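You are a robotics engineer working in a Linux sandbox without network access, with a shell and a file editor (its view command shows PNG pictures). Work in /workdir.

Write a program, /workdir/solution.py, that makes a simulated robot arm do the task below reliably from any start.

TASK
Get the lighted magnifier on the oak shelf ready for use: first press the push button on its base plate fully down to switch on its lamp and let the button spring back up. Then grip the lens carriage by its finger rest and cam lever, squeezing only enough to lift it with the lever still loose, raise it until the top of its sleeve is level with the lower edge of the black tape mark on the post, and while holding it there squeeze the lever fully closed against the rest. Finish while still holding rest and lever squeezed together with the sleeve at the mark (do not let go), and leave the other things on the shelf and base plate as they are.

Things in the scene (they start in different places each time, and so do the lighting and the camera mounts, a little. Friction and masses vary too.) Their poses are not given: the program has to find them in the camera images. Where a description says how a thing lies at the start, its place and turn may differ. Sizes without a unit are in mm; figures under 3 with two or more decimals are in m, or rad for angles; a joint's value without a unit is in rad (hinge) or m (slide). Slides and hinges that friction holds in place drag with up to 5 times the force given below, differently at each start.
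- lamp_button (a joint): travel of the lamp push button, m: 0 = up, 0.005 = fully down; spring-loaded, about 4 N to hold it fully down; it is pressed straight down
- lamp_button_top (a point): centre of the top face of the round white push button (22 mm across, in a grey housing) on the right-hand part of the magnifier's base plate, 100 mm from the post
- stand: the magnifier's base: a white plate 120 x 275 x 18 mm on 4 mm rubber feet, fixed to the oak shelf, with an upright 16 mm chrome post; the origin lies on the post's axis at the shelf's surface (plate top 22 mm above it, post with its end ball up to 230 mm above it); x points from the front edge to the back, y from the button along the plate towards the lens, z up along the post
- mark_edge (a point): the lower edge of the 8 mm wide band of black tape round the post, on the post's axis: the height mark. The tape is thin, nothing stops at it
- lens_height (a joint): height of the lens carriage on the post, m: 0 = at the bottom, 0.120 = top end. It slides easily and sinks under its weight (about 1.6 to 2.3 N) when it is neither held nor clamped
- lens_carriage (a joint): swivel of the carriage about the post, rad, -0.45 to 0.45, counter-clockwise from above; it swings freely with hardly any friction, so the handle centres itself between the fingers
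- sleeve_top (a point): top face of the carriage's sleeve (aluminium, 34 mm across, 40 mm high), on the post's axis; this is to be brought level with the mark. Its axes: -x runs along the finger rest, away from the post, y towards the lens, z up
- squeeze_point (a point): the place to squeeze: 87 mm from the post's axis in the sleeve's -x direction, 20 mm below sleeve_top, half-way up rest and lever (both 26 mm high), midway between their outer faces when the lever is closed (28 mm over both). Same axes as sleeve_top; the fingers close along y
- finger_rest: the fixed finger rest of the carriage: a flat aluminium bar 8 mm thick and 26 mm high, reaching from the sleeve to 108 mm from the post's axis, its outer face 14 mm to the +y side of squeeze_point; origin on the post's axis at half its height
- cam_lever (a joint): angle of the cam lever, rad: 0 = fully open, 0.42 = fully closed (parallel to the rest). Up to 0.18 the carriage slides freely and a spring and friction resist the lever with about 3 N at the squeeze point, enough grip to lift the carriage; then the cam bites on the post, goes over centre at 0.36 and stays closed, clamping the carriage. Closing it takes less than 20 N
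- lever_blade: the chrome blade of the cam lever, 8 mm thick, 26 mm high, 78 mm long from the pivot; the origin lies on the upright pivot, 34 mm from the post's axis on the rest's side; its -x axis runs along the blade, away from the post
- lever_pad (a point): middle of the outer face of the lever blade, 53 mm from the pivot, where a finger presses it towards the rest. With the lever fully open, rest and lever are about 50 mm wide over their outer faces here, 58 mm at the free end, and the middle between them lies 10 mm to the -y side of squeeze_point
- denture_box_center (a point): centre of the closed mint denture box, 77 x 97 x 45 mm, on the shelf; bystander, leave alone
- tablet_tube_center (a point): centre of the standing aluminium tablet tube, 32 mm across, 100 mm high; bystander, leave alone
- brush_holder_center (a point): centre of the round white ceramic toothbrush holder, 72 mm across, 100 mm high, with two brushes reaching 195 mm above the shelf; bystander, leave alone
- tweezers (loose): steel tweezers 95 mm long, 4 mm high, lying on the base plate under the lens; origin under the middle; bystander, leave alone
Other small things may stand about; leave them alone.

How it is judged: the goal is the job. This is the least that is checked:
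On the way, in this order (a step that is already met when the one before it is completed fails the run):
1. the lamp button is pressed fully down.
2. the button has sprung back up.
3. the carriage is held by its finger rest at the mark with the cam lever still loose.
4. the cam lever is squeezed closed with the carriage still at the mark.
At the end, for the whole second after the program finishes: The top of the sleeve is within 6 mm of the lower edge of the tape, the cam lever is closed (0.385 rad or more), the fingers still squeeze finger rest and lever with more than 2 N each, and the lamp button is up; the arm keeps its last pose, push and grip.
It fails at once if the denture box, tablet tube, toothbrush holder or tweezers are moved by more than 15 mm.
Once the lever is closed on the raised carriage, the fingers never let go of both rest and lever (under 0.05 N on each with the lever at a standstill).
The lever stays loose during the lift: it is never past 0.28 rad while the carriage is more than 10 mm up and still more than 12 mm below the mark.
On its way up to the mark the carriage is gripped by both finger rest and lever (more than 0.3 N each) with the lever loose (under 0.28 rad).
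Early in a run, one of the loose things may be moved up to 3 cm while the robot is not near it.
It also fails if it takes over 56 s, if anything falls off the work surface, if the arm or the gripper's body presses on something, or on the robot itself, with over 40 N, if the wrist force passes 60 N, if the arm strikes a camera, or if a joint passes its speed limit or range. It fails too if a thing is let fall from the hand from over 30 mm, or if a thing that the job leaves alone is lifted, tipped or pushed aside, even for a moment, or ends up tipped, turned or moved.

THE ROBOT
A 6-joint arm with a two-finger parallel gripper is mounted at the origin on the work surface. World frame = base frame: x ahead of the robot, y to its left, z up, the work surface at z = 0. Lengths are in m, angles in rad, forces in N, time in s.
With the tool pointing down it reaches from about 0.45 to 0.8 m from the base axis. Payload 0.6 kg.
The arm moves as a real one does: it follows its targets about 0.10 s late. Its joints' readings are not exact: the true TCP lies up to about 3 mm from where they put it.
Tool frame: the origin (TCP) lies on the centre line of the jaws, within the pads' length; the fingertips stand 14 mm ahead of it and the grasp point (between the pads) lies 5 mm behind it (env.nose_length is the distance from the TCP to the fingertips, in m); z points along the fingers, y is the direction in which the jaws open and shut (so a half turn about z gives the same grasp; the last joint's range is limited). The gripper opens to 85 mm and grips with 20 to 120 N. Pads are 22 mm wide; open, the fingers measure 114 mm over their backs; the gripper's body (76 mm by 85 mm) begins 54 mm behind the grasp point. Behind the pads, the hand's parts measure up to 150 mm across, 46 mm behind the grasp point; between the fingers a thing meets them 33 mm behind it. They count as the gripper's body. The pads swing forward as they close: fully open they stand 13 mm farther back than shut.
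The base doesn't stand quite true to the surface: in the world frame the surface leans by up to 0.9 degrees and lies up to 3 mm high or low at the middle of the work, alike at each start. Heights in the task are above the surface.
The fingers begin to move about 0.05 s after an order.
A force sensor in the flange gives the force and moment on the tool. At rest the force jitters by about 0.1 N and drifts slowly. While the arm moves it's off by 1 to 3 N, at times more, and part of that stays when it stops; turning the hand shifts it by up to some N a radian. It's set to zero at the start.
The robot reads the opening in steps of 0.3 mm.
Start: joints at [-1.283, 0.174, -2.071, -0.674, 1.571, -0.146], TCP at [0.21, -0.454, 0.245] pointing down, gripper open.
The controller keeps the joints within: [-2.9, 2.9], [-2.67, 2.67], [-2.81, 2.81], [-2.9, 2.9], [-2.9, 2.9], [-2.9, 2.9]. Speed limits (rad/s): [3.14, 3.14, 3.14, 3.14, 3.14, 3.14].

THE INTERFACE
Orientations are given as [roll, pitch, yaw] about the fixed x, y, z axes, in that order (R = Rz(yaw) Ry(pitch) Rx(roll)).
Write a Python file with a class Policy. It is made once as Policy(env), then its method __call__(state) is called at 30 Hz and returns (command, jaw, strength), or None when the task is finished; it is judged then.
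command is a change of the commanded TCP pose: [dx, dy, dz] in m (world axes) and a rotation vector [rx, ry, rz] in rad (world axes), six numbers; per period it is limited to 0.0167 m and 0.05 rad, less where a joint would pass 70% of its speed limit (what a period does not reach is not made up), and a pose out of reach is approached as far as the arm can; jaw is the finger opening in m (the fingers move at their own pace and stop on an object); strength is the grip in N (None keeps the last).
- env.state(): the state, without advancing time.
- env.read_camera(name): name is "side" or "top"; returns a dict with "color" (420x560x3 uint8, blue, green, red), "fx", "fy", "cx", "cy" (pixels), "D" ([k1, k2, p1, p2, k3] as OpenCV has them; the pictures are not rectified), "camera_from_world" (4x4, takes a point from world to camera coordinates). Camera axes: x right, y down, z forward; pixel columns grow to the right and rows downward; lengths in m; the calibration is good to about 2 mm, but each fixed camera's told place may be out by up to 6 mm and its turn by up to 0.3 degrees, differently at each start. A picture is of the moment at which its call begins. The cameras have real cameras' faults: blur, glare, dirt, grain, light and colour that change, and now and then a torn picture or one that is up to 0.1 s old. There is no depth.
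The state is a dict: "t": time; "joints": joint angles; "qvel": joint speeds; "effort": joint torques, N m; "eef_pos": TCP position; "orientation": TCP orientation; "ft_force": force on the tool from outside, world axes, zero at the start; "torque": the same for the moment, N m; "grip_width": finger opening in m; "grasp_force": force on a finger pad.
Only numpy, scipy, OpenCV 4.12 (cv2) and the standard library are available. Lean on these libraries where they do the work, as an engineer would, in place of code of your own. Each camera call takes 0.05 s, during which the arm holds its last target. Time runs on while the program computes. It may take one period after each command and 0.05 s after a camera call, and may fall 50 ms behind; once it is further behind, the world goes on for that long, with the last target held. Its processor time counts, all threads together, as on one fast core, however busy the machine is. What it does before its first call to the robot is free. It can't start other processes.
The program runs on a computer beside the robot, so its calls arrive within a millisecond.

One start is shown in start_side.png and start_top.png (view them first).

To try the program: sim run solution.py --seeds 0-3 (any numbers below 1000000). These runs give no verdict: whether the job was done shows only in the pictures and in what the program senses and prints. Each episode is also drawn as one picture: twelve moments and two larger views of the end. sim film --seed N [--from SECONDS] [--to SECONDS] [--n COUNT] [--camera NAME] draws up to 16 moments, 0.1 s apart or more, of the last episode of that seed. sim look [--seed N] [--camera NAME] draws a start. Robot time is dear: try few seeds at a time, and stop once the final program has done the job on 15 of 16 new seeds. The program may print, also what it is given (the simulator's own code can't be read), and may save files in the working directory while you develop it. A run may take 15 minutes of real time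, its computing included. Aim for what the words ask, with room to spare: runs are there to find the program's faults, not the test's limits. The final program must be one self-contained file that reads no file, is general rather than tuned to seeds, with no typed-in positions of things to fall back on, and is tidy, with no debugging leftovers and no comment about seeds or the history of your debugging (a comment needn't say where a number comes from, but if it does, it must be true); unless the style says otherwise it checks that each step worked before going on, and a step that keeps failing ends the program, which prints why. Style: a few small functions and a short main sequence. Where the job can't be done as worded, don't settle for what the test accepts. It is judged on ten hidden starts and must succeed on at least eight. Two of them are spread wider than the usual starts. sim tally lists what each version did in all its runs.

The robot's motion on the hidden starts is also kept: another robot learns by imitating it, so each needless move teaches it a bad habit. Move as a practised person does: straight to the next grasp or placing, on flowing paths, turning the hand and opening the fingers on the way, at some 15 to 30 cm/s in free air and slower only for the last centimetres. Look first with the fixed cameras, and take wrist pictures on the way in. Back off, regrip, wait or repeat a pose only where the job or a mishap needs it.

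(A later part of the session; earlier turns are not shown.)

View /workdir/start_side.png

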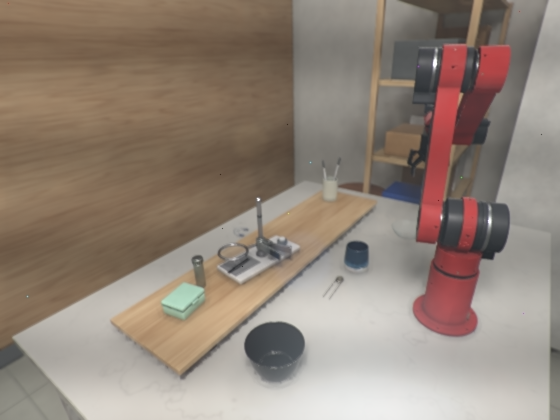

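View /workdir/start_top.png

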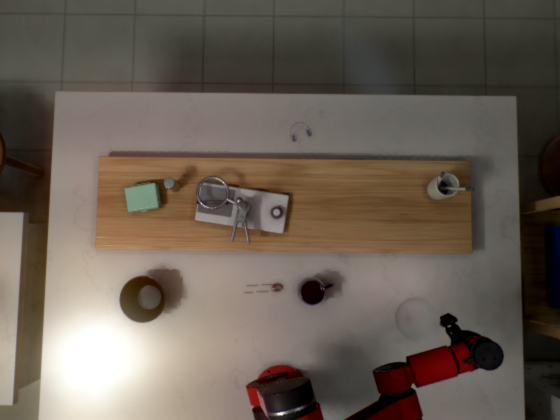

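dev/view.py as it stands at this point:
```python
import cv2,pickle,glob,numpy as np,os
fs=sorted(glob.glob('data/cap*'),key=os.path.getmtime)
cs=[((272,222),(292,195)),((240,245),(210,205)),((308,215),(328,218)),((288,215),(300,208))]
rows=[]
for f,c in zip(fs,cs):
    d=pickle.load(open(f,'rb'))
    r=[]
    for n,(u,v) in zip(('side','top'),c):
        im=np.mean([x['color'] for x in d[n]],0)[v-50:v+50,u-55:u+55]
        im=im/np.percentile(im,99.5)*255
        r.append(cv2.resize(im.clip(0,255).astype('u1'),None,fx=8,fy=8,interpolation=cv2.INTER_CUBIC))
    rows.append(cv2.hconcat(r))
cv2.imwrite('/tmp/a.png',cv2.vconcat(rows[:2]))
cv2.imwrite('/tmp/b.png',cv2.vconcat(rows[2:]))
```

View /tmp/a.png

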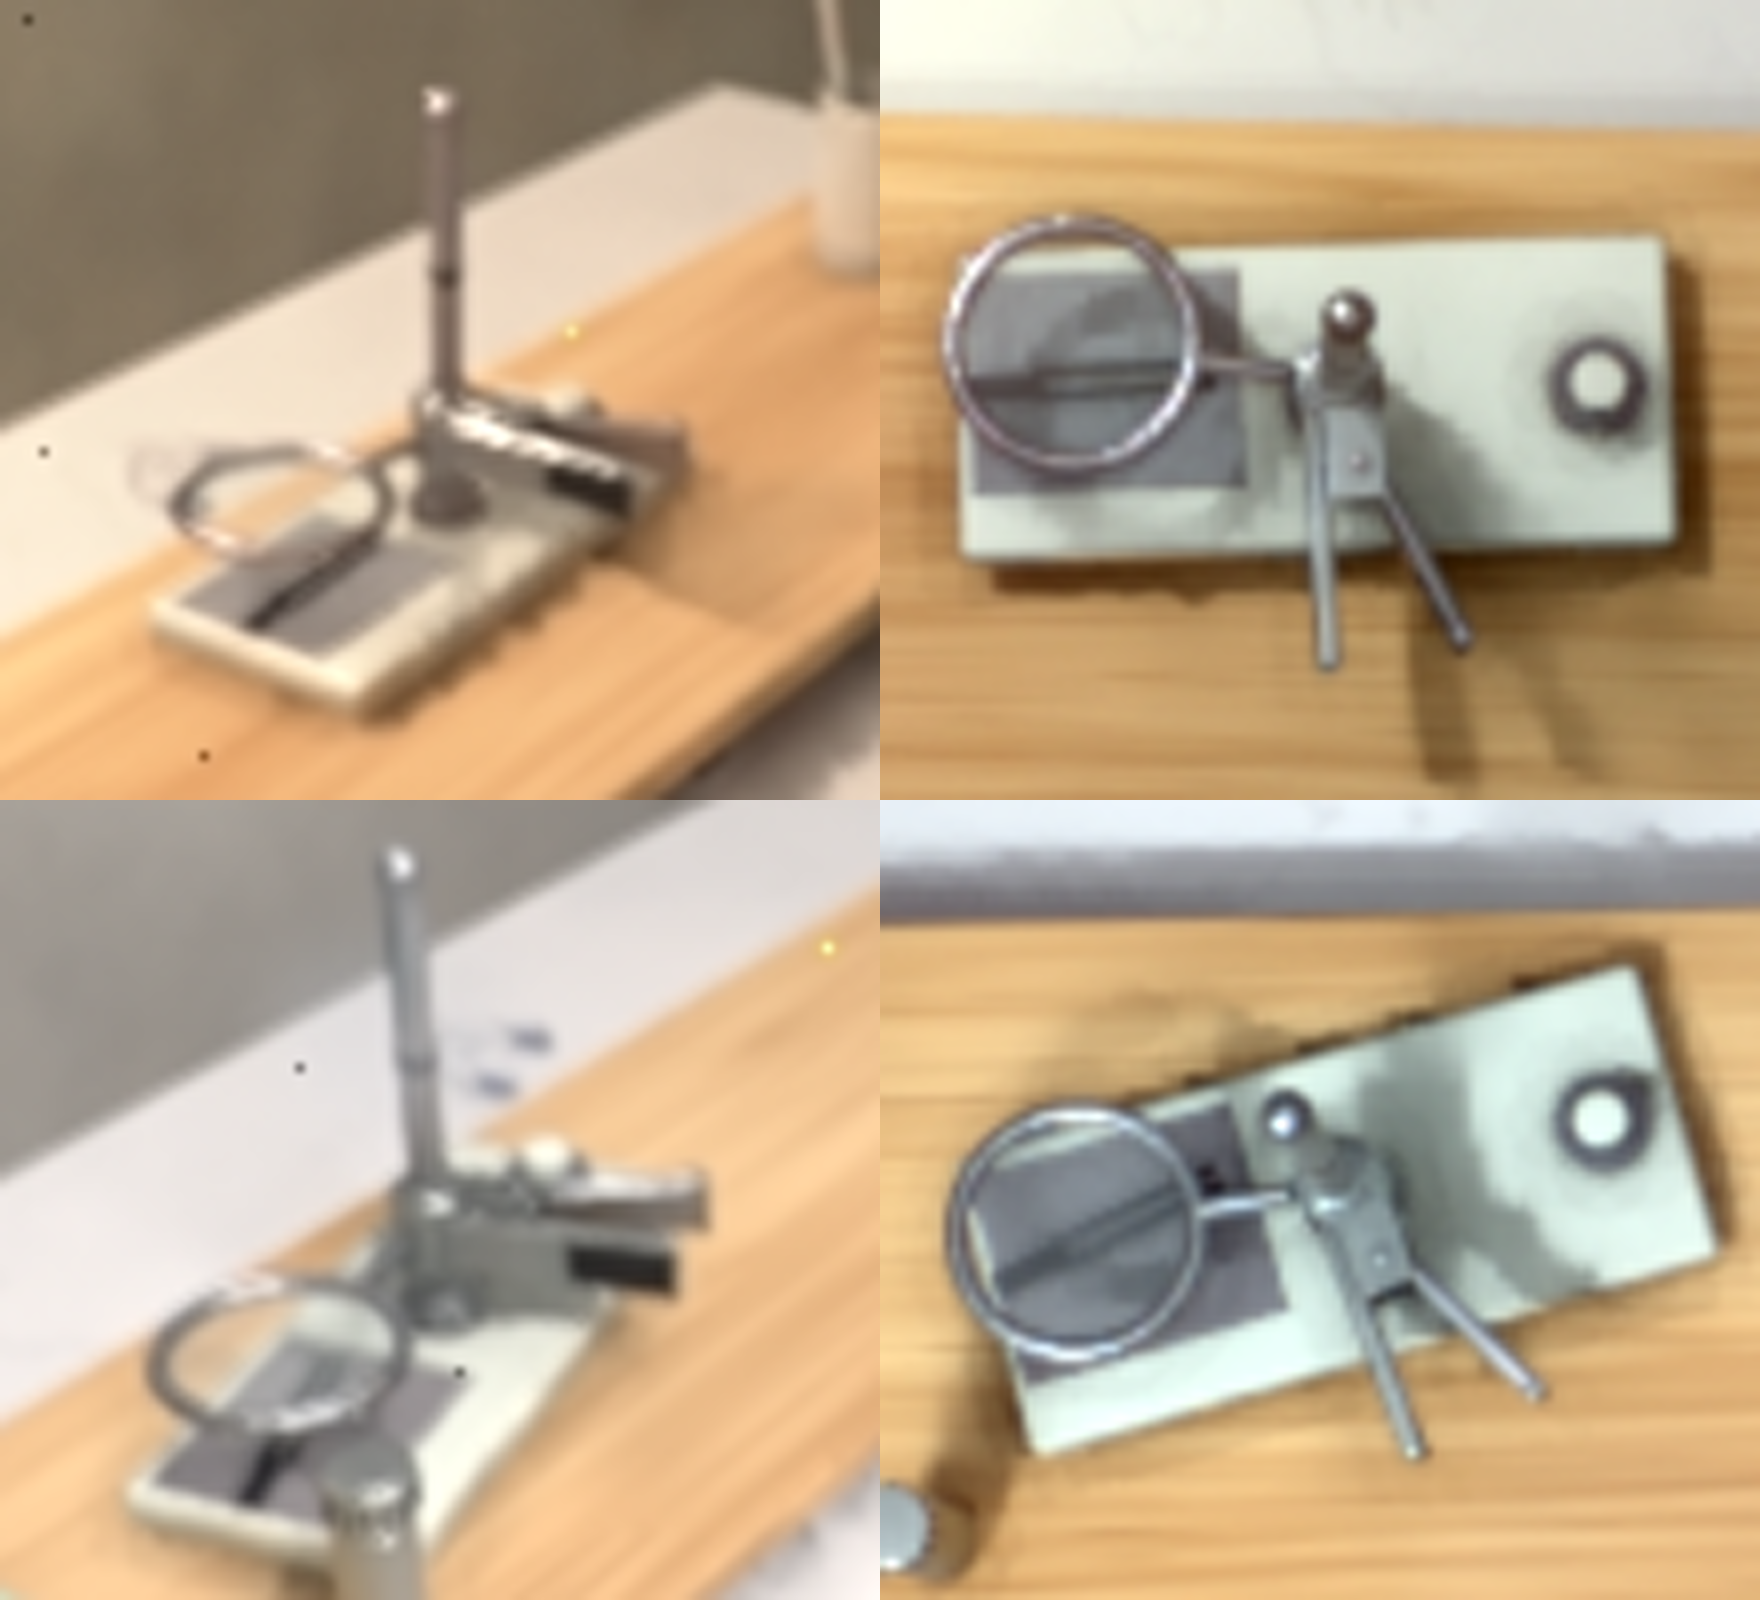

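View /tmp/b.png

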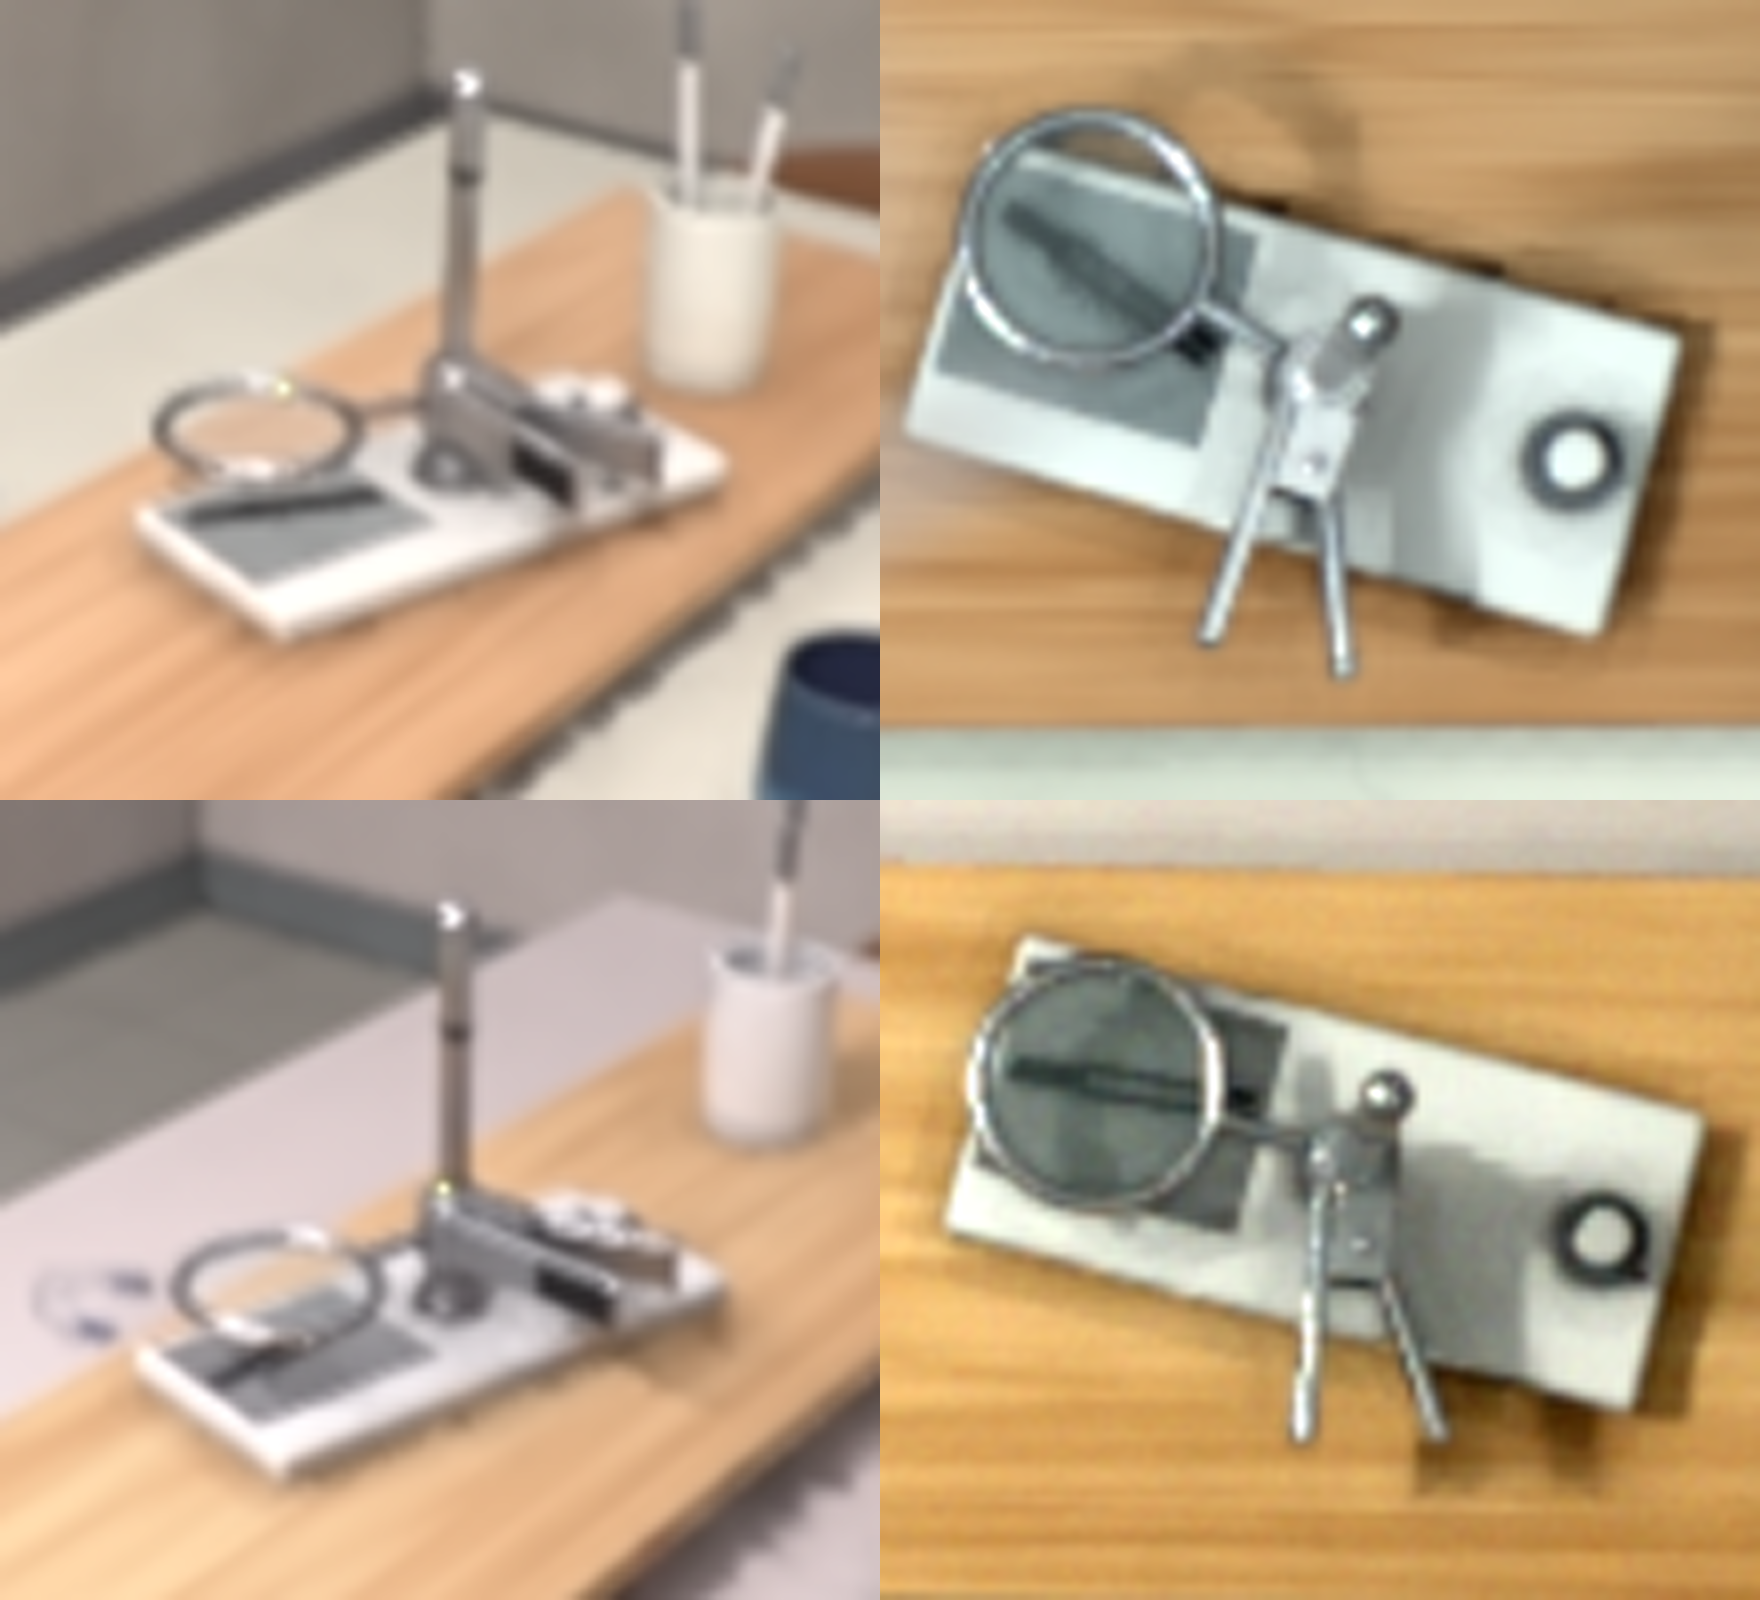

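```bash
cd /workdir; sed -i '/print({k:v/d; /for n in (.side.,.top.):$/{x;s/^/x/;/xx/{x;d};x}; s/print(name, .*/print(name)/' dev/capture.py; cat dev/capture.py; sim run dev/capture.py --seeds 4-27 > data/log.txt; grep -E "seed|cap_" data/log.txt | paste - - | awk '{gsub(":","",$2); print "mv "$NF" data/s"$2".pkl"}' | sh; cd data; mv cap_45872.pkl s0.pkl; mv cap_87612.pkl s1.pkl; mv cap_6712.pkl s2.pkl; mv cap_27866.pkl s3.pkl; ls; cd ..; python3 -c "
import cv2,pickle,numpy as np
ims=[pickle.load(open(f'data/s{i}.pkl','rb'))['top'][0]['color'][130:290,60:520] for i in range(28)]
cv2.imwrite('/tmp/a.png',cv2.vconcat([cv2.hconcat(ims[i:i+4]) for i in range(0,28,4)]))
ims=[pickle.load(open(f'data/s{i}.pkl','rb'))['side'][0]['color'][150:330,130:390] for i in range(28)]
cv2.imwrite('/tmp/b.png',cv2.vconcat([cv2.hconcat(ims[i:i+7]) for i in range(0,28,7)]))
"
```

View /tmp/a.png

View /tmp/b.png

```text
import numpy as np, pickle, time, os
class Policy:
    def __init__(s, env):
        s.env=env
        d={'side':[], 'top':[], 'state':env.state()}
        for i in range(6):
            for n in ('side','top'):
                d[n].append(env.read_camera(n))
        k=len([f for f in os.listdir('/workdir/data') if f.startswith('cap')])
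        name='/workdir/data/cap_%d.pkl'%(int(d['top'][0]['camera_from_world'][0,3]*1e7)%100000)
        pickle.dump(d,open(name,'wb'))
        print(name)
    def __call__(s, st):
        return None
log.txt
s0.pkl
s1.pkl
s10.pkl
s11.pkl
s12.pkl
s13.pkl
s14.pkl
s15.pkl
s16.pkl
s17.pkl
s18.pkl
s19.pkl
s2.pkl
s20.pkl
s21.pkl
s22.pkl
s23.pkl
s24.pkl
s25.pkl
s26.pkl
s27.pkl
s3.pkl
s4.pkl
s5.pkl
s6.pkl
s7.pkl
s8.pkl
s9.pkl
```

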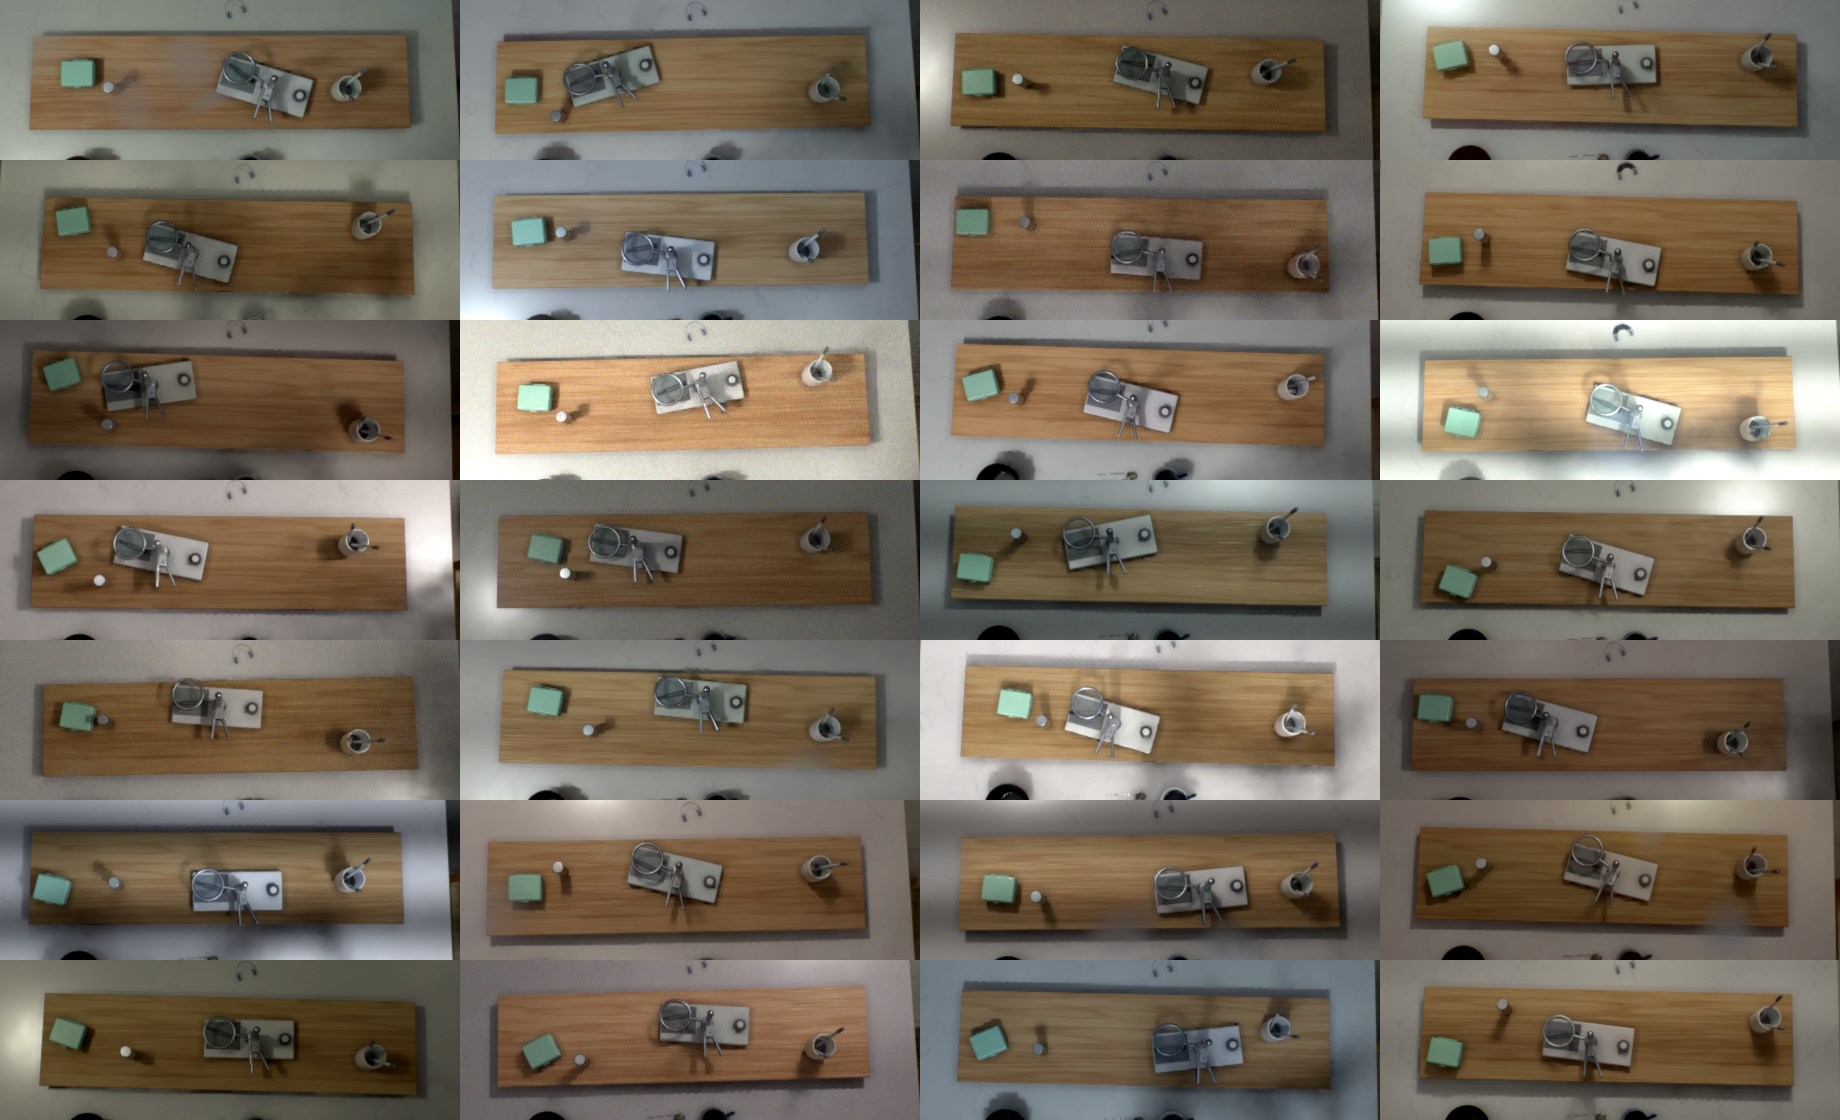

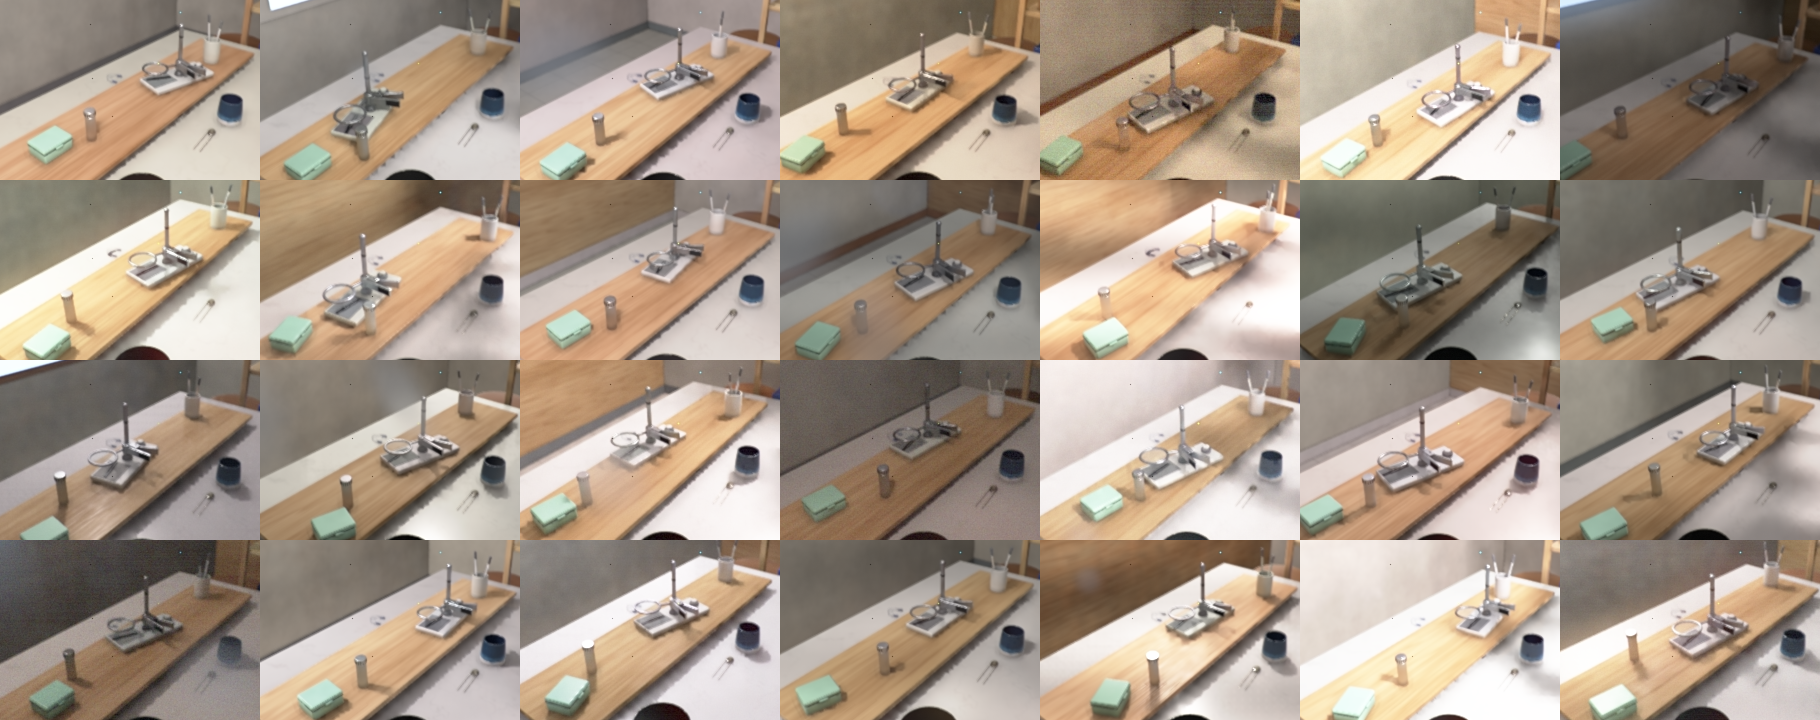

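```bash
cd /workdir; cat > dev/common.py <<'E'
import cv2,pickle,numpy as np
from scipy import ndimage as ndi, optimize as opt
from scipy.spatial.transform import Rotation as Rot
class V:
    def __init__(s,fr):
        f=fr[0]
        st=np.array([x['color'] for x in fr],np.float32)
        s.im=np.median(st,0).astype(np.float32)
        s.K=np.array([[f['fx'],0,f['cx']],[0,f['fy'],f['cy']],[0,0,1]]);s.D=np.array(f['D'],float);s.T=f['camera_from_world']
        s.C=-s.T[:3,:3].T@s.T[:3,3]
    def proj(s,P):
        P=np.asarray(P,float);q=P@s.T[:3,:3].T+s.T[:3,3]
        x=q[...,:2]/q[...,2:];r=(x**2).sum(-1,keepdims=True);k1,k2,p1,p2,k3=s.D
        return x*(1+k1*r+k2*r*r+k3*r**3)*[s.K[0,0],s.K[1,1]]+s.K[:2,2]
    def back(s,uv,z):
        n=cv2.undistortPoints(np.array(uv,float).reshape(1,1,2),s.K,s.D).ravel()
        d=s.T[:3,:3].T@np.r_[n,1];return s.C+d*(z-s.C[2])/d[2]
def load(i):
    d=pickle.load(open(f'/workdir/data/s{i}.pkl','rb'));return V(d['top']),V(d['side'])
def samp(im,uv,interp=cv2.INTER_CUBIC):
    return cv2.remap(im,uv.astype(np.float32),None,interp)
E
cat > dev/g1.py <<'E'
from common import *
# shelf corners by hand-free fit: gives shelf height and camera scatter
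def corners(v):
    im=cv2.GaussianBlur(v.im,(0,0),.7)+4
    w=np.log(im[...,2]/im[...,0]);return w
def rect(p,n=60):
    x0,x1,y0,y1,z=p;t=np.linspace(.03,.97,n)[:,None]
    c=np.array([[x0,y0,z],[x1,y0,z],[x1,y1,z],[x0,y1,z]])
    return [c[i]+(c[(i+1)%4]-c[i])*t for i in range(4)]
t,s=load(3)
print(t.C,s.C)
for z in (0.01,0.02,0.03,0.04):
    print(z,[t.back(u,z)[:2].round(3) for u in[(108,156),(103,246),(477,257),(477,164)]],[s.back(u,z)[:2].round(3) for u in[(107,314),(171,366),(378,203),(335,188)]])
# frame differences
d=pickle.load(open('/workdir/data/s4.pkl','rb'))
for i in range(28):
    d=pickle.load(open(f'/workdir/data/s{i}.pkl','rb'))
    o=[]
    for n in('top','side'):
        st=np.array([x['color'] for x in d[n]],np.float32);m=np.median(st,0)
        o.append([round(float(np.abs(a-m).mean()),1) for a in st])
        g=st.mean(-1)[:,100:330,100:400].astype('f8')
        o.append(np.round(np.max([np.abs(cv2.phaseCorrelate(g[0],a)[0]) for a in g]),2))
    print(i,o)
E
cd dev; python3 g1.py
```

```text
[0.38033718 0.02351221 1.70811102] [-0.098185    0.87104289  0.67766206]
0.01 [array([0.733, 0.585]), array([0.442, 0.584]), array([ 0.435, -0.6  ]), array([ 0.734, -0.605])] [array([0.77 , 0.559]), array([0.47, 0.56]), array([ 0.485, -0.712]), array([ 0.77 , -0.774])]
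0.02 [array([0.731, 0.582]), array([0.442, 0.581]), array([ 0.435, -0.596]), array([ 0.731, -0.601])] [array([0.757, 0.564]), array([0.461, 0.565]), array([ 0.476, -0.688]), array([ 0.757, -0.749])]
0.03 [array([0.729, 0.578]), array([0.442, 0.578]), array([ 0.434, -0.593]), array([ 0.729, -0.597])] [array([0.744, 0.569]), array([0.453, 0.569]), array([ 0.467, -0.664]), array([ 0.744, -0.725])]
0.04 [array([0.727, 0.575]), array([0.441, 0.574]), array([ 0.434, -0.589]), array([ 0.727, -0.594])] [array([0.731, 0.573]), array([0.444, 0.574]), array([ 0.459, -0.641]), array([ 0.731, -0.7  ])]
0 [[4.2, 3.0, 0.5, 7.3, 0.5, 1.6], np.float64(0.01), [0.1, 0.1, 0.1, 0.6, 0.9, 0.1], np.float64(0.01)]
1 [[0.2, 0.2, 0.2, 0.4, 0.2, 2.0], np.float64(0.01), [1.5, 2.2, 3.4, 2.7, 2.3, 1.5], np.float64(0.01)]
2 [[2.3, 2.3, 2.2, 2.2, 2.2, 4.2], np.float64(0.03), [0.3, 0.3, 0.7, 0.3, 0.5, 0.3], np.float64(0.01)]
3 [[0.5, 0.6, 1.9, 3.3, 0.6, 0.5], np.float64(0.02), [0.5, 1.5, 0.5, 0.6, 0.5, 0.5], np.float64(0.03)]
4 [[2.6, 3.4, 4.2, 4.1, 3.6, 2.6], np.float64(0.01), [3.4, 3.6, 3.8, 3.8, 3.7, 3.4], np.float64(0.03)]
5 [[0.2, 0.2, 5.9, 0.2, 2.1, 1.3], np.float64(0.02), [1.9, 1.6, 1.3, 0.9, 1.3, 0.7], np.float64(0.01)]
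6 [[4.7, 6.3, 3.4, 2.5, 2.6, 6.6], np.float64(0.05), [2.7, 3.6, 4.4, 4.4, 3.5, 2.8], np.float64(0.02)]
7 [[0.4, 0.7, 5.3, 0.8, 0.5, 0.4], np.float64(0.01), [1.4, 1.8, 2.2, 2.8, 2.0, 1.6], np.float64(0.04)]
8 [[5.3, 3.9, 3.7, 3.8, 3.8, 4.1], np.float64(0.02), [0.7, 0.4, 0.3, 0.4, 0.3, 1.4], np.float64(0.02)]
9 [[2.9, 2.9, 2.9, 2.9, 3.0, 2.9], np.float64(0.03), [0.7, 1.0, 1.2, 1.2, 1.0, 0.7], np.float64(0.01)]
10 [[0.5, 0.5, 0.5, 3.3, 0.5, 3.2], np.float64(0.02), [4.2, 5.3, 6.5, 6.5, 5.3, 4.2], np.float64(0.02)]
11 [[12.6, 16.9, 21.4, 21.5, 17.6, 12.9], np.float64(0.04), [11.4, 14.9, 18.6, 18.1, 15.1, 11.6], np.float64(0.15)]
12 [[5.6, 0.5, 8.8, 1.4, 1.4, 0.5], np.float64(0.02), [4.7, 5.9, 7.2, 7.4, 6.0, 4.6], np.float64(0.03)]
13 [[1.5, 6.2, 1.5, 1.5, 1.5, 1.5], np.float64(0.02), [0.2, 0.2, 0.3, 0.5, 0.2, 0.2], np.float64(0.02)]
14 [[7.9, 10.3, 12.8, 12.7, 10.5, 7.9], np.float64(0.02), [0.8, 0.9, 1.0, 1.0, 0.9, 0.8], np.float64(0.02)]
15 [[1.5, 6.5, 1.0, 0.9, 1.6, 1.0], np.float64(0.02), [1.3, 1.8, 2.2, 2.1, 1.9, 1.3], np.float64(0.01)]
16 [[5.3, 1.6, 1.6, 1.6, 5.5, 5.1], np.float64(0.03), [0.7, 0.8, 0.7, 0.9, 1.6, 0.8], np.float64(0.03)]
17 [[3.1, 3.6, 3.5, 3.6, 3.2, 3.9], np.float64(0.02), [1.8, 2.0, 2.1, 2.0, 2.5, 1.8], np.float64(0.03)]
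18 [[3.1, 2.2, 0.5, 0.5, 0.5, 8.6], np.float64(0.02), [0.6, 0.6, 0.6, 0.9, 0.9, 0.6], np.float64(0.02)]
19 [[0.4, 3.0, 0.8, 0.2, 0.2, 0.2], np.float64(0.01), [0.2, 0.2, 0.9, 0.2, 0.2, 1.0], np.float64(0.01)]
20 [[12.7, 19.0, 21.7, 21.3, 17.5, 12.9], np.float64(0.03), [0.1, 0.2, 0.1, 0.2, 1.6, 0.6], np.float64(0.01)]
21 [[5.9, 0.5, 0.7, 2.3, 2.1, 0.8], np.float64(0.02), [2.1, 2.1, 2.1, 2.1, 2.1, 2.1], np.float64(0.02)]
22 [[9.1, 11.8, 14.7, 14.5, 11.8, 9.2], np.float64(0.03), [0.6, 0.7, 0.9, 1.1, 0.8, 0.6], np.float64(0.01)]
23 [[1.5, 0.2, 0.2, 0.2, 1.2, 0.2], np.float64(0.01), [1.4, 1.6, 1.8, 1.7, 1.5, 1.3], np.float64(0.02)]
24 [[0.2, 0.2, 0.2, 0.2, 0.2, 0.4], np.float64(0.02), [2.9, 3.8, 4.7, 4.6, 3.8, 2.9], np.float64(0.01)]
25 [[1.9, 2.7, 1.7, 1.6, 1.8, 9.5], np.float64(0.03), [6.0, 7.6, 9.3, 9.4, 7.5, 6.0], np.float64(0.06)]
26 [[0.2, 1.2, 0.3, 1.1, 5.0, 0.2], np.float64(0.02), [0.8, 0.8, 0.9, 0.8, 0.8, 1.3], np.float64(0.01)]
27 [[3.7, 3.1, 3.6, 3.2, 2.9, 2.6], np.float64(0.01), [3.4, 4.0, 5.3, 5.2, 4.3, 3.4], np.float64(0.04)]
```

```bash
cd /workdir/dev; cat > g2.py <<'E'
from common import *
ZS=0.04
def oak(v):
    im=cv2.GaussianBlur(v.im,(0,0),.6)+4
    return np.log(im[...,2]/im[...,0])
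def coarse(v):
    w=oak(v)
    st=.004
    xs=np.arange(.3,.9,st);ys=np.arange(-.6,.6,st)
    G=np.stack(np.meshgrid(xs,ys,[ZS+.022],indexing='ij'),-1)[:,:,0]
    o=samp(w,v.proj(G))
    k=np.arange(-45,46)*st;X,Y=np.meshgrid(k,k,indexing='ij');best=[]
    for a in np.arange(-.8,.8,.05):
        x=abs(X*np.cos(a)+Y*np.sin(a));y=abs(-X*np.sin(a)+Y*np.cos(a))
        d=np.maximum(x-.06,y-.1375)
        T=1.*((d>0)&(d<.02))-1.*((d<=0)&(d>-.02))
        T[d<=-.02]=-.3
        r=cv2.matchTemplate(o,T.astype('f4'),cv2.TM_CCOEFF_NORMED)
        _,m,_,(j,i)=cv2.minMaxLoc(r);best.append((m,xs[i+45],ys[j+45],a))
    return max(best)
def frame(p,P):
    c,s=np.cos(p[3]),np.sin(p[3]);return P@np.array([[c,s,0],[-s,c,0],[0,0,1]])+p[:3]
def fine(v,c):
    w=oak(v)
    t=np.linspace(-.9,.9,40);P=[];N=[]
    for sg in(-1,1):
        P+=[np.c_[sg*.06+0*t,t*.1375,0*t+.022],np.c_[t*.06,sg*.1375+0*t,0*t+.022]];N+=[np.tile([sg,0,0],(40,1)),np.tile([0,sg,0],(40,1))]
    P=np.vstack(P);N=np.vstack(N)
    def cost(q):
        p=np.array([q[0],q[1],ZS,q[2]*10])
        f=lambda Q:ndi.map_coordinates(w,v.proj(frame(p,Q)).T[::-1],order=1)
        return -(f(P+.003*N)-f(P-.003*N)).mean()
    x0=np.array([c[1],c[2],c[3]/10])
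    r=opt.minimize(cost,x0,method='Nelder-Mead',options=dict(initial_simplex=np.vstack([x0,x0+.003*np.eye(3)]),xatol=1e-5))
    return np.array([r.x[0],r.x[1],ZS,r.x[2]*10])
if __name__=='__main__':
    acc=[];poses=[]
    for i in range(28):
        t,s=load(i);c=coarse(t);p=fine(t,c);print(i,np.round(c,3),p.round(4));poses.append(p)
        o=[]
        for z in(.022,.04,.076):
            G=np.stack(np.meshgrid(np.arange(.11,-.13,-.0005),np.arange(.2,-.2,-.0005),[z],indexing='ij'),-1)[:,:,0]
            im=samp(t.im,t.proj(frame(p,G)));o.append(im/np.percentile(im,90,axis=(0,1)).mean()*200)
        acc.append(np.vstack(o))
    np.save('poses.npy',poses)
    im=np.mean(acc,0).clip(0,255).astype('u1');cv2.imwrite('/tmp/a.png',im)
E
python3 g2.py
```

View /tmp/a.png

```text
0 [ 0.514  0.568 -0.136 -0.3  ] [ 0.5674 -0.136   0.04   -0.2928]
1 [0.489 0.6   0.228 0.25 ] [0.6014 0.2269 0.04   0.2723]
2 [ 0.541  0.612 -0.064 -0.25 ] [ 0.6097 -0.0647  0.04   -0.2495]
3 [ 0.564  0.616 -0.008  0.   ] [ 0.6127 -0.01    0.04    0.0513]
4 [ 0.565  0.548  0.112 -0.25 ] [ 0.5478  0.1115  0.04   -0.2585]
5 [ 0.508  0.528  0.04  -0.15 ] [ 0.5272  0.0387  0.04   -0.1323]
6 [ 0.537  0.54  -0.052 -0.05 ] [ 0.538  -0.0546  0.04   -0.0638]
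7 [ 0.571  0.528 -0.016 -0.15 ] [ 0.526  -0.0174  0.04   -0.163 ]
8 [0.48  0.62  0.212 0.2  ] [0.6224 0.2118 0.04   0.1822]
9 [ 0.497  0.632 -0.048  0.15 ] [ 0.6336 -0.0477  0.04    0.1657]
10 [ 0.52   0.548  0.028 -0.2  ] [ 0.5489  0.0267  0.04   -0.202 ]
11 [ 0.367  0.54  -0.076 -0.3  ] [ 0.5366 -0.0776  0.04   -0.2614]
12 [ 0.49   0.608  0.188 -0.2  ] [ 0.6067  0.1852  0.04   -0.1942]
13 [ 0.503  0.62   0.148 -0.15 ] [ 0.6212  0.1477  0.04   -0.1458]
14 [0.472 0.612 0.1   0.2  ] [0.6128 0.0992 0.04   0.2239]
15 [ 0.519  0.56   0.008 -0.25 ] [ 0.5563  0.0085  0.04   -0.2731]
16 [ 0.457  0.636  0.024 -0.1  ] [ 0.6365  0.026   0.04   -0.0909]
17 [ 0.487  0.632 -0.028 -0.05 ] [ 0.632  -0.0294  0.04   -0.0801]
18 [ 0.506  0.552  0.112 -0.25 ] [ 0.5511  0.1114  0.04   -0.2421]
19 [ 0.518  0.588  0.16  -0.25 ] [ 0.5851  0.1586  0.04   -0.2578]
20 [ 0.534  0.536 -0.068  0.   ] [ 0.5346 -0.0652  0.04    0.0176]
21 [ 0.531  0.616  0.012 -0.25 ] [ 0.6161  0.0112  0.04   -0.2493]
22 [ 0.555  0.548 -0.16   0.1  ] [ 0.5475 -0.162   0.04    0.0887]
23 [ 0.515  0.592 -0.028 -0.25 ] [ 0.5909 -0.0276  0.04   -0.2357]
24 [ 0.561  0.588 -0.052  0.   ] [ 0.5861 -0.054   0.04    0.008 ]
25 [ 0.479  0.608 -0.072 -0.1  ] [ 0.6065 -0.0706  0.04   -0.0761]
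26 [ 0.497  0.544 -0.16   0.15 ] [ 0.5434 -0.1591  0.04    0.1322]
27 [ 0.557  0.56   0.052 -0.1  ] [ 0.5587  0.0531  0.04   -0.0995]
```

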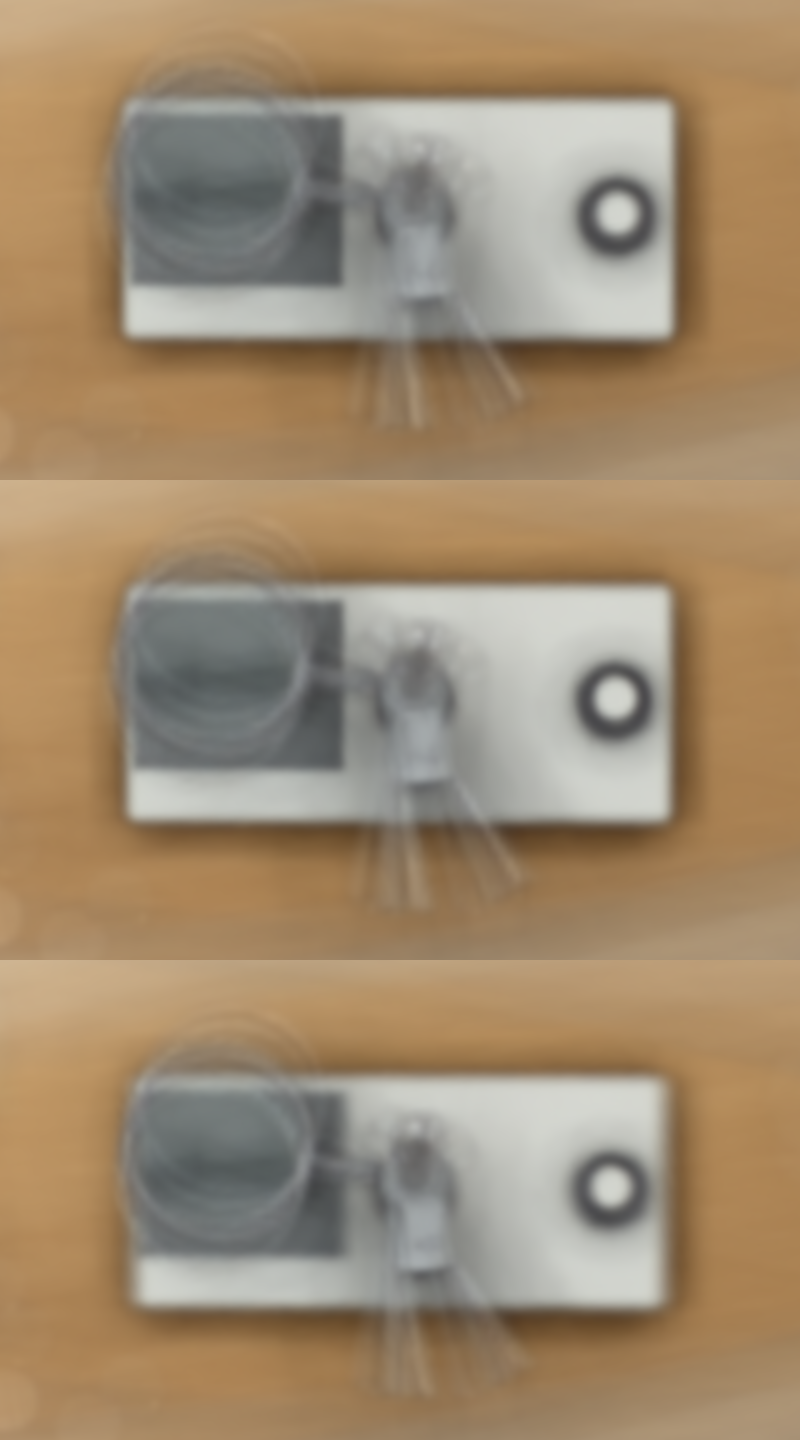

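```bash
cd /workdir/dev; cat > g3.py <<'E'
from common import *
from g2 import frame
poses=np.load('poses.npy')
for p in poses: p[:3]=frame(p,np.array([0,-.0075,0]))
def prep(v):
    v.L=cv2.GaussianBlur(np.log(v.im+8),(0,0),.5)
def at(v,uv):
    return np.stack([ndi.map_coordinates(v.L[...,k],uv.T[::-1],order=1) for k in range(3)],-1)
def line(a,b,n):return np.linspace(a,b,n)
def ring(c,r,n=60):
    a=np.linspace(0,2*np.pi,n);return np.c_[r*np.cos(a),r*np.sin(a),0*a]+c
def score(v,curves,off=(0,0)):
    s=0
    for kind,d,P in curves:
        uv=v.proj(P)+off;t=np.gradient(uv,axis=0);n=t[:,::-1]*[1,-1];n/=np.linalg.norm(n,axis=1,keepdims=True)
        a,b=at(v,uv+d*n),at(v,uv-d*n)
        if kind=='e':e=np.linalg.norm(a-b,axis=1)
        else:
            c=at(v,uv);e=np.sqrt(np.maximum(((c-a)*(c-b)).sum(1),0))
        s+=np.tanh(e/.6).sum()
    return s
def carriage(p,sw,g):
    q=p+[0,0,0,sw]
    return [('r',1.5,frame(q,ring(g[:3],g[3]))),('r',2,frame(q,line([-.055,.01,.07],[-.105,.01,.07],20))),
      ('r',2,frame(q,np.array([-.034,-.009,.07])+np.linspace(.025,.075,20)[:,None]*[-np.cos(.42),-np.sin(.42),0]))]
def plate(p):
    c=np.array([[-.06,-.13,.022],[-.06,.145,.022],[.06,.145,.022],[.06,-.13,.022]])
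    return [('e',1,frame(p,line(c[i],c[(i+1)%4],30))) for i in range(4)]
def post(v,p):
    d=p[:3]-v.C;u=np.cross(d,[0,0,1]);u/=np.linalg.norm(u)
    return [('e',1,line(p[:3]+sg*.008*u+[0,0,.09],p[:3]+sg*.008*u+[0,0,.22],30)) for sg in(-1,1)]
def mat(p):
    c=np.array([[.053,.1405,.022],[-.033,.1405,.022],[-.033,.036,.022],[.053,.036,.022]])
    return [('e',.8,frame(p,line(c[i],c[i+1],20))) for i in range(3)]
def nm(f,x0,st):
    x0=np.array(x0,float);return opt.minimize(f,x0,method='Nelder-Mead',options=dict(initial_simplex=np.vstack([x0,x0+np.diag(st)]),xatol=1e-4,fatol=1e-2)).x
if __name__=='__main__':
    g=np.array([0,.095,.07,.045]);A=[];out=[]
    for i in range(28):
        t,s=load(i);prep(t);prep(s);p=poses[i]
        sws=np.arange(-.45,.45,.01);sc=[score(t,carriage(p,a,g)[1:]) for a in sws];sw=sws[np.argmax(sc)]
        cv=plate(p)+post(s,p)+mat(p)
        off=opt.brute(lambda o:-score(s,cv,o),[slice(-8,8.1,1)]*2,finish=None);off=nm(lambda o:-score(s,cv,o),off,[.5,.5])
        print(i,round(sw,2),off.round(2));out.append([sw,*off])
        q=p+[0,0,0,sw]
        G=np.stack(np.meshgrid(np.arange(.11,-.13,-.0005),np.arange(.2,-.2,-.0005),[.07],indexing='ij'),-1)[:,:,0]
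        im=samp(t.im,t.proj(frame(q,G)));o=[im/np.percentile(im,90,axis=(0,1)).mean()*200]
        # vertical plane of the rest's outer face
        Z,X=np.meshgrid(np.arange(.25,0.01,-.0005),np.arange(.05,-.15,-.0005),indexing='ij')
        im=samp(s.im,s.proj(frame(q,np.stack([X,0*X+.014,Z],-1)))+off);a=im/np.percentile(im,90,axis=(0,1)).mean()*200
        u=np.cross(p[:3]-s.C,[0,0,1]);u/=np.linalg.norm(u)
        im=samp(s.im,s.proj(p[:3]-(X[...,None]+.05)*u+Z[...,None]*[0,0,1])+off);b=im/np.percentile(im,90,axis=(0,1)).mean()*200
        o.append(np.hstack([a,b]));A.append(np.vstack(o))
    np.save('fit.npy',out);print(np.mean(out,0),np.std(out,0))
    im=np.mean(A,0).clip(0,255).astype('u1');cv2.imwrite('/tmp/a.png',cv2.resize(im,None,fx=1.5,fy=1.5))
E
python3 g3.py
```

View /tmp/a.png

```text
0 -0.05 [1.02 2.51]
1 0.08 [ 2.23 -2.48]
2 0.16 [-0.27 -1.83]
3 0.02 [-1.74 -0.82]
4 -0.01 [-1.57 -0.84]
5 0.12 [-0.33  0.86]
6 0.01 [-1.04 -0.78]
7 0.01 [-2.15 -2.04]
8 -0.12 [ 2.07 -1.29]
9 0.17 [0.74 0.33]
10 -0.08 [-0.44 -0.5 ]
11 0.05 [-3.45  2.89]
12 0.18 [-0.96 -2.38]
13 0.17 [ 2.37 -1.45]
14 -0.17 [0.08 3.05]
15 0.14 [0.19 4.83]
16 -0.03 [-2.35 -3.38]
17 0.12 [-0.87 -2.87]
18 -0.16 [-0.07 -1.59]
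19 0.02 [ 0.38 -3.97]
20 0.09 [-2.54 -0.94]
21 -0.02 [ 3.38 -0.05]
22 -0.02 [-0.06 -2.18]
23 -0.19 [-0.97  5.66]
24 0.08 [-0.45 -3.21]
25 0.08 [-0.7   3.36]
26 -0.12 [-2.29 -0.99]
27 0.04 [ 0.61 -0.27]
[ 0.02035714 -0.32858019 -0.37023359] [0.10608225 1.57467101 2.44800595]
```

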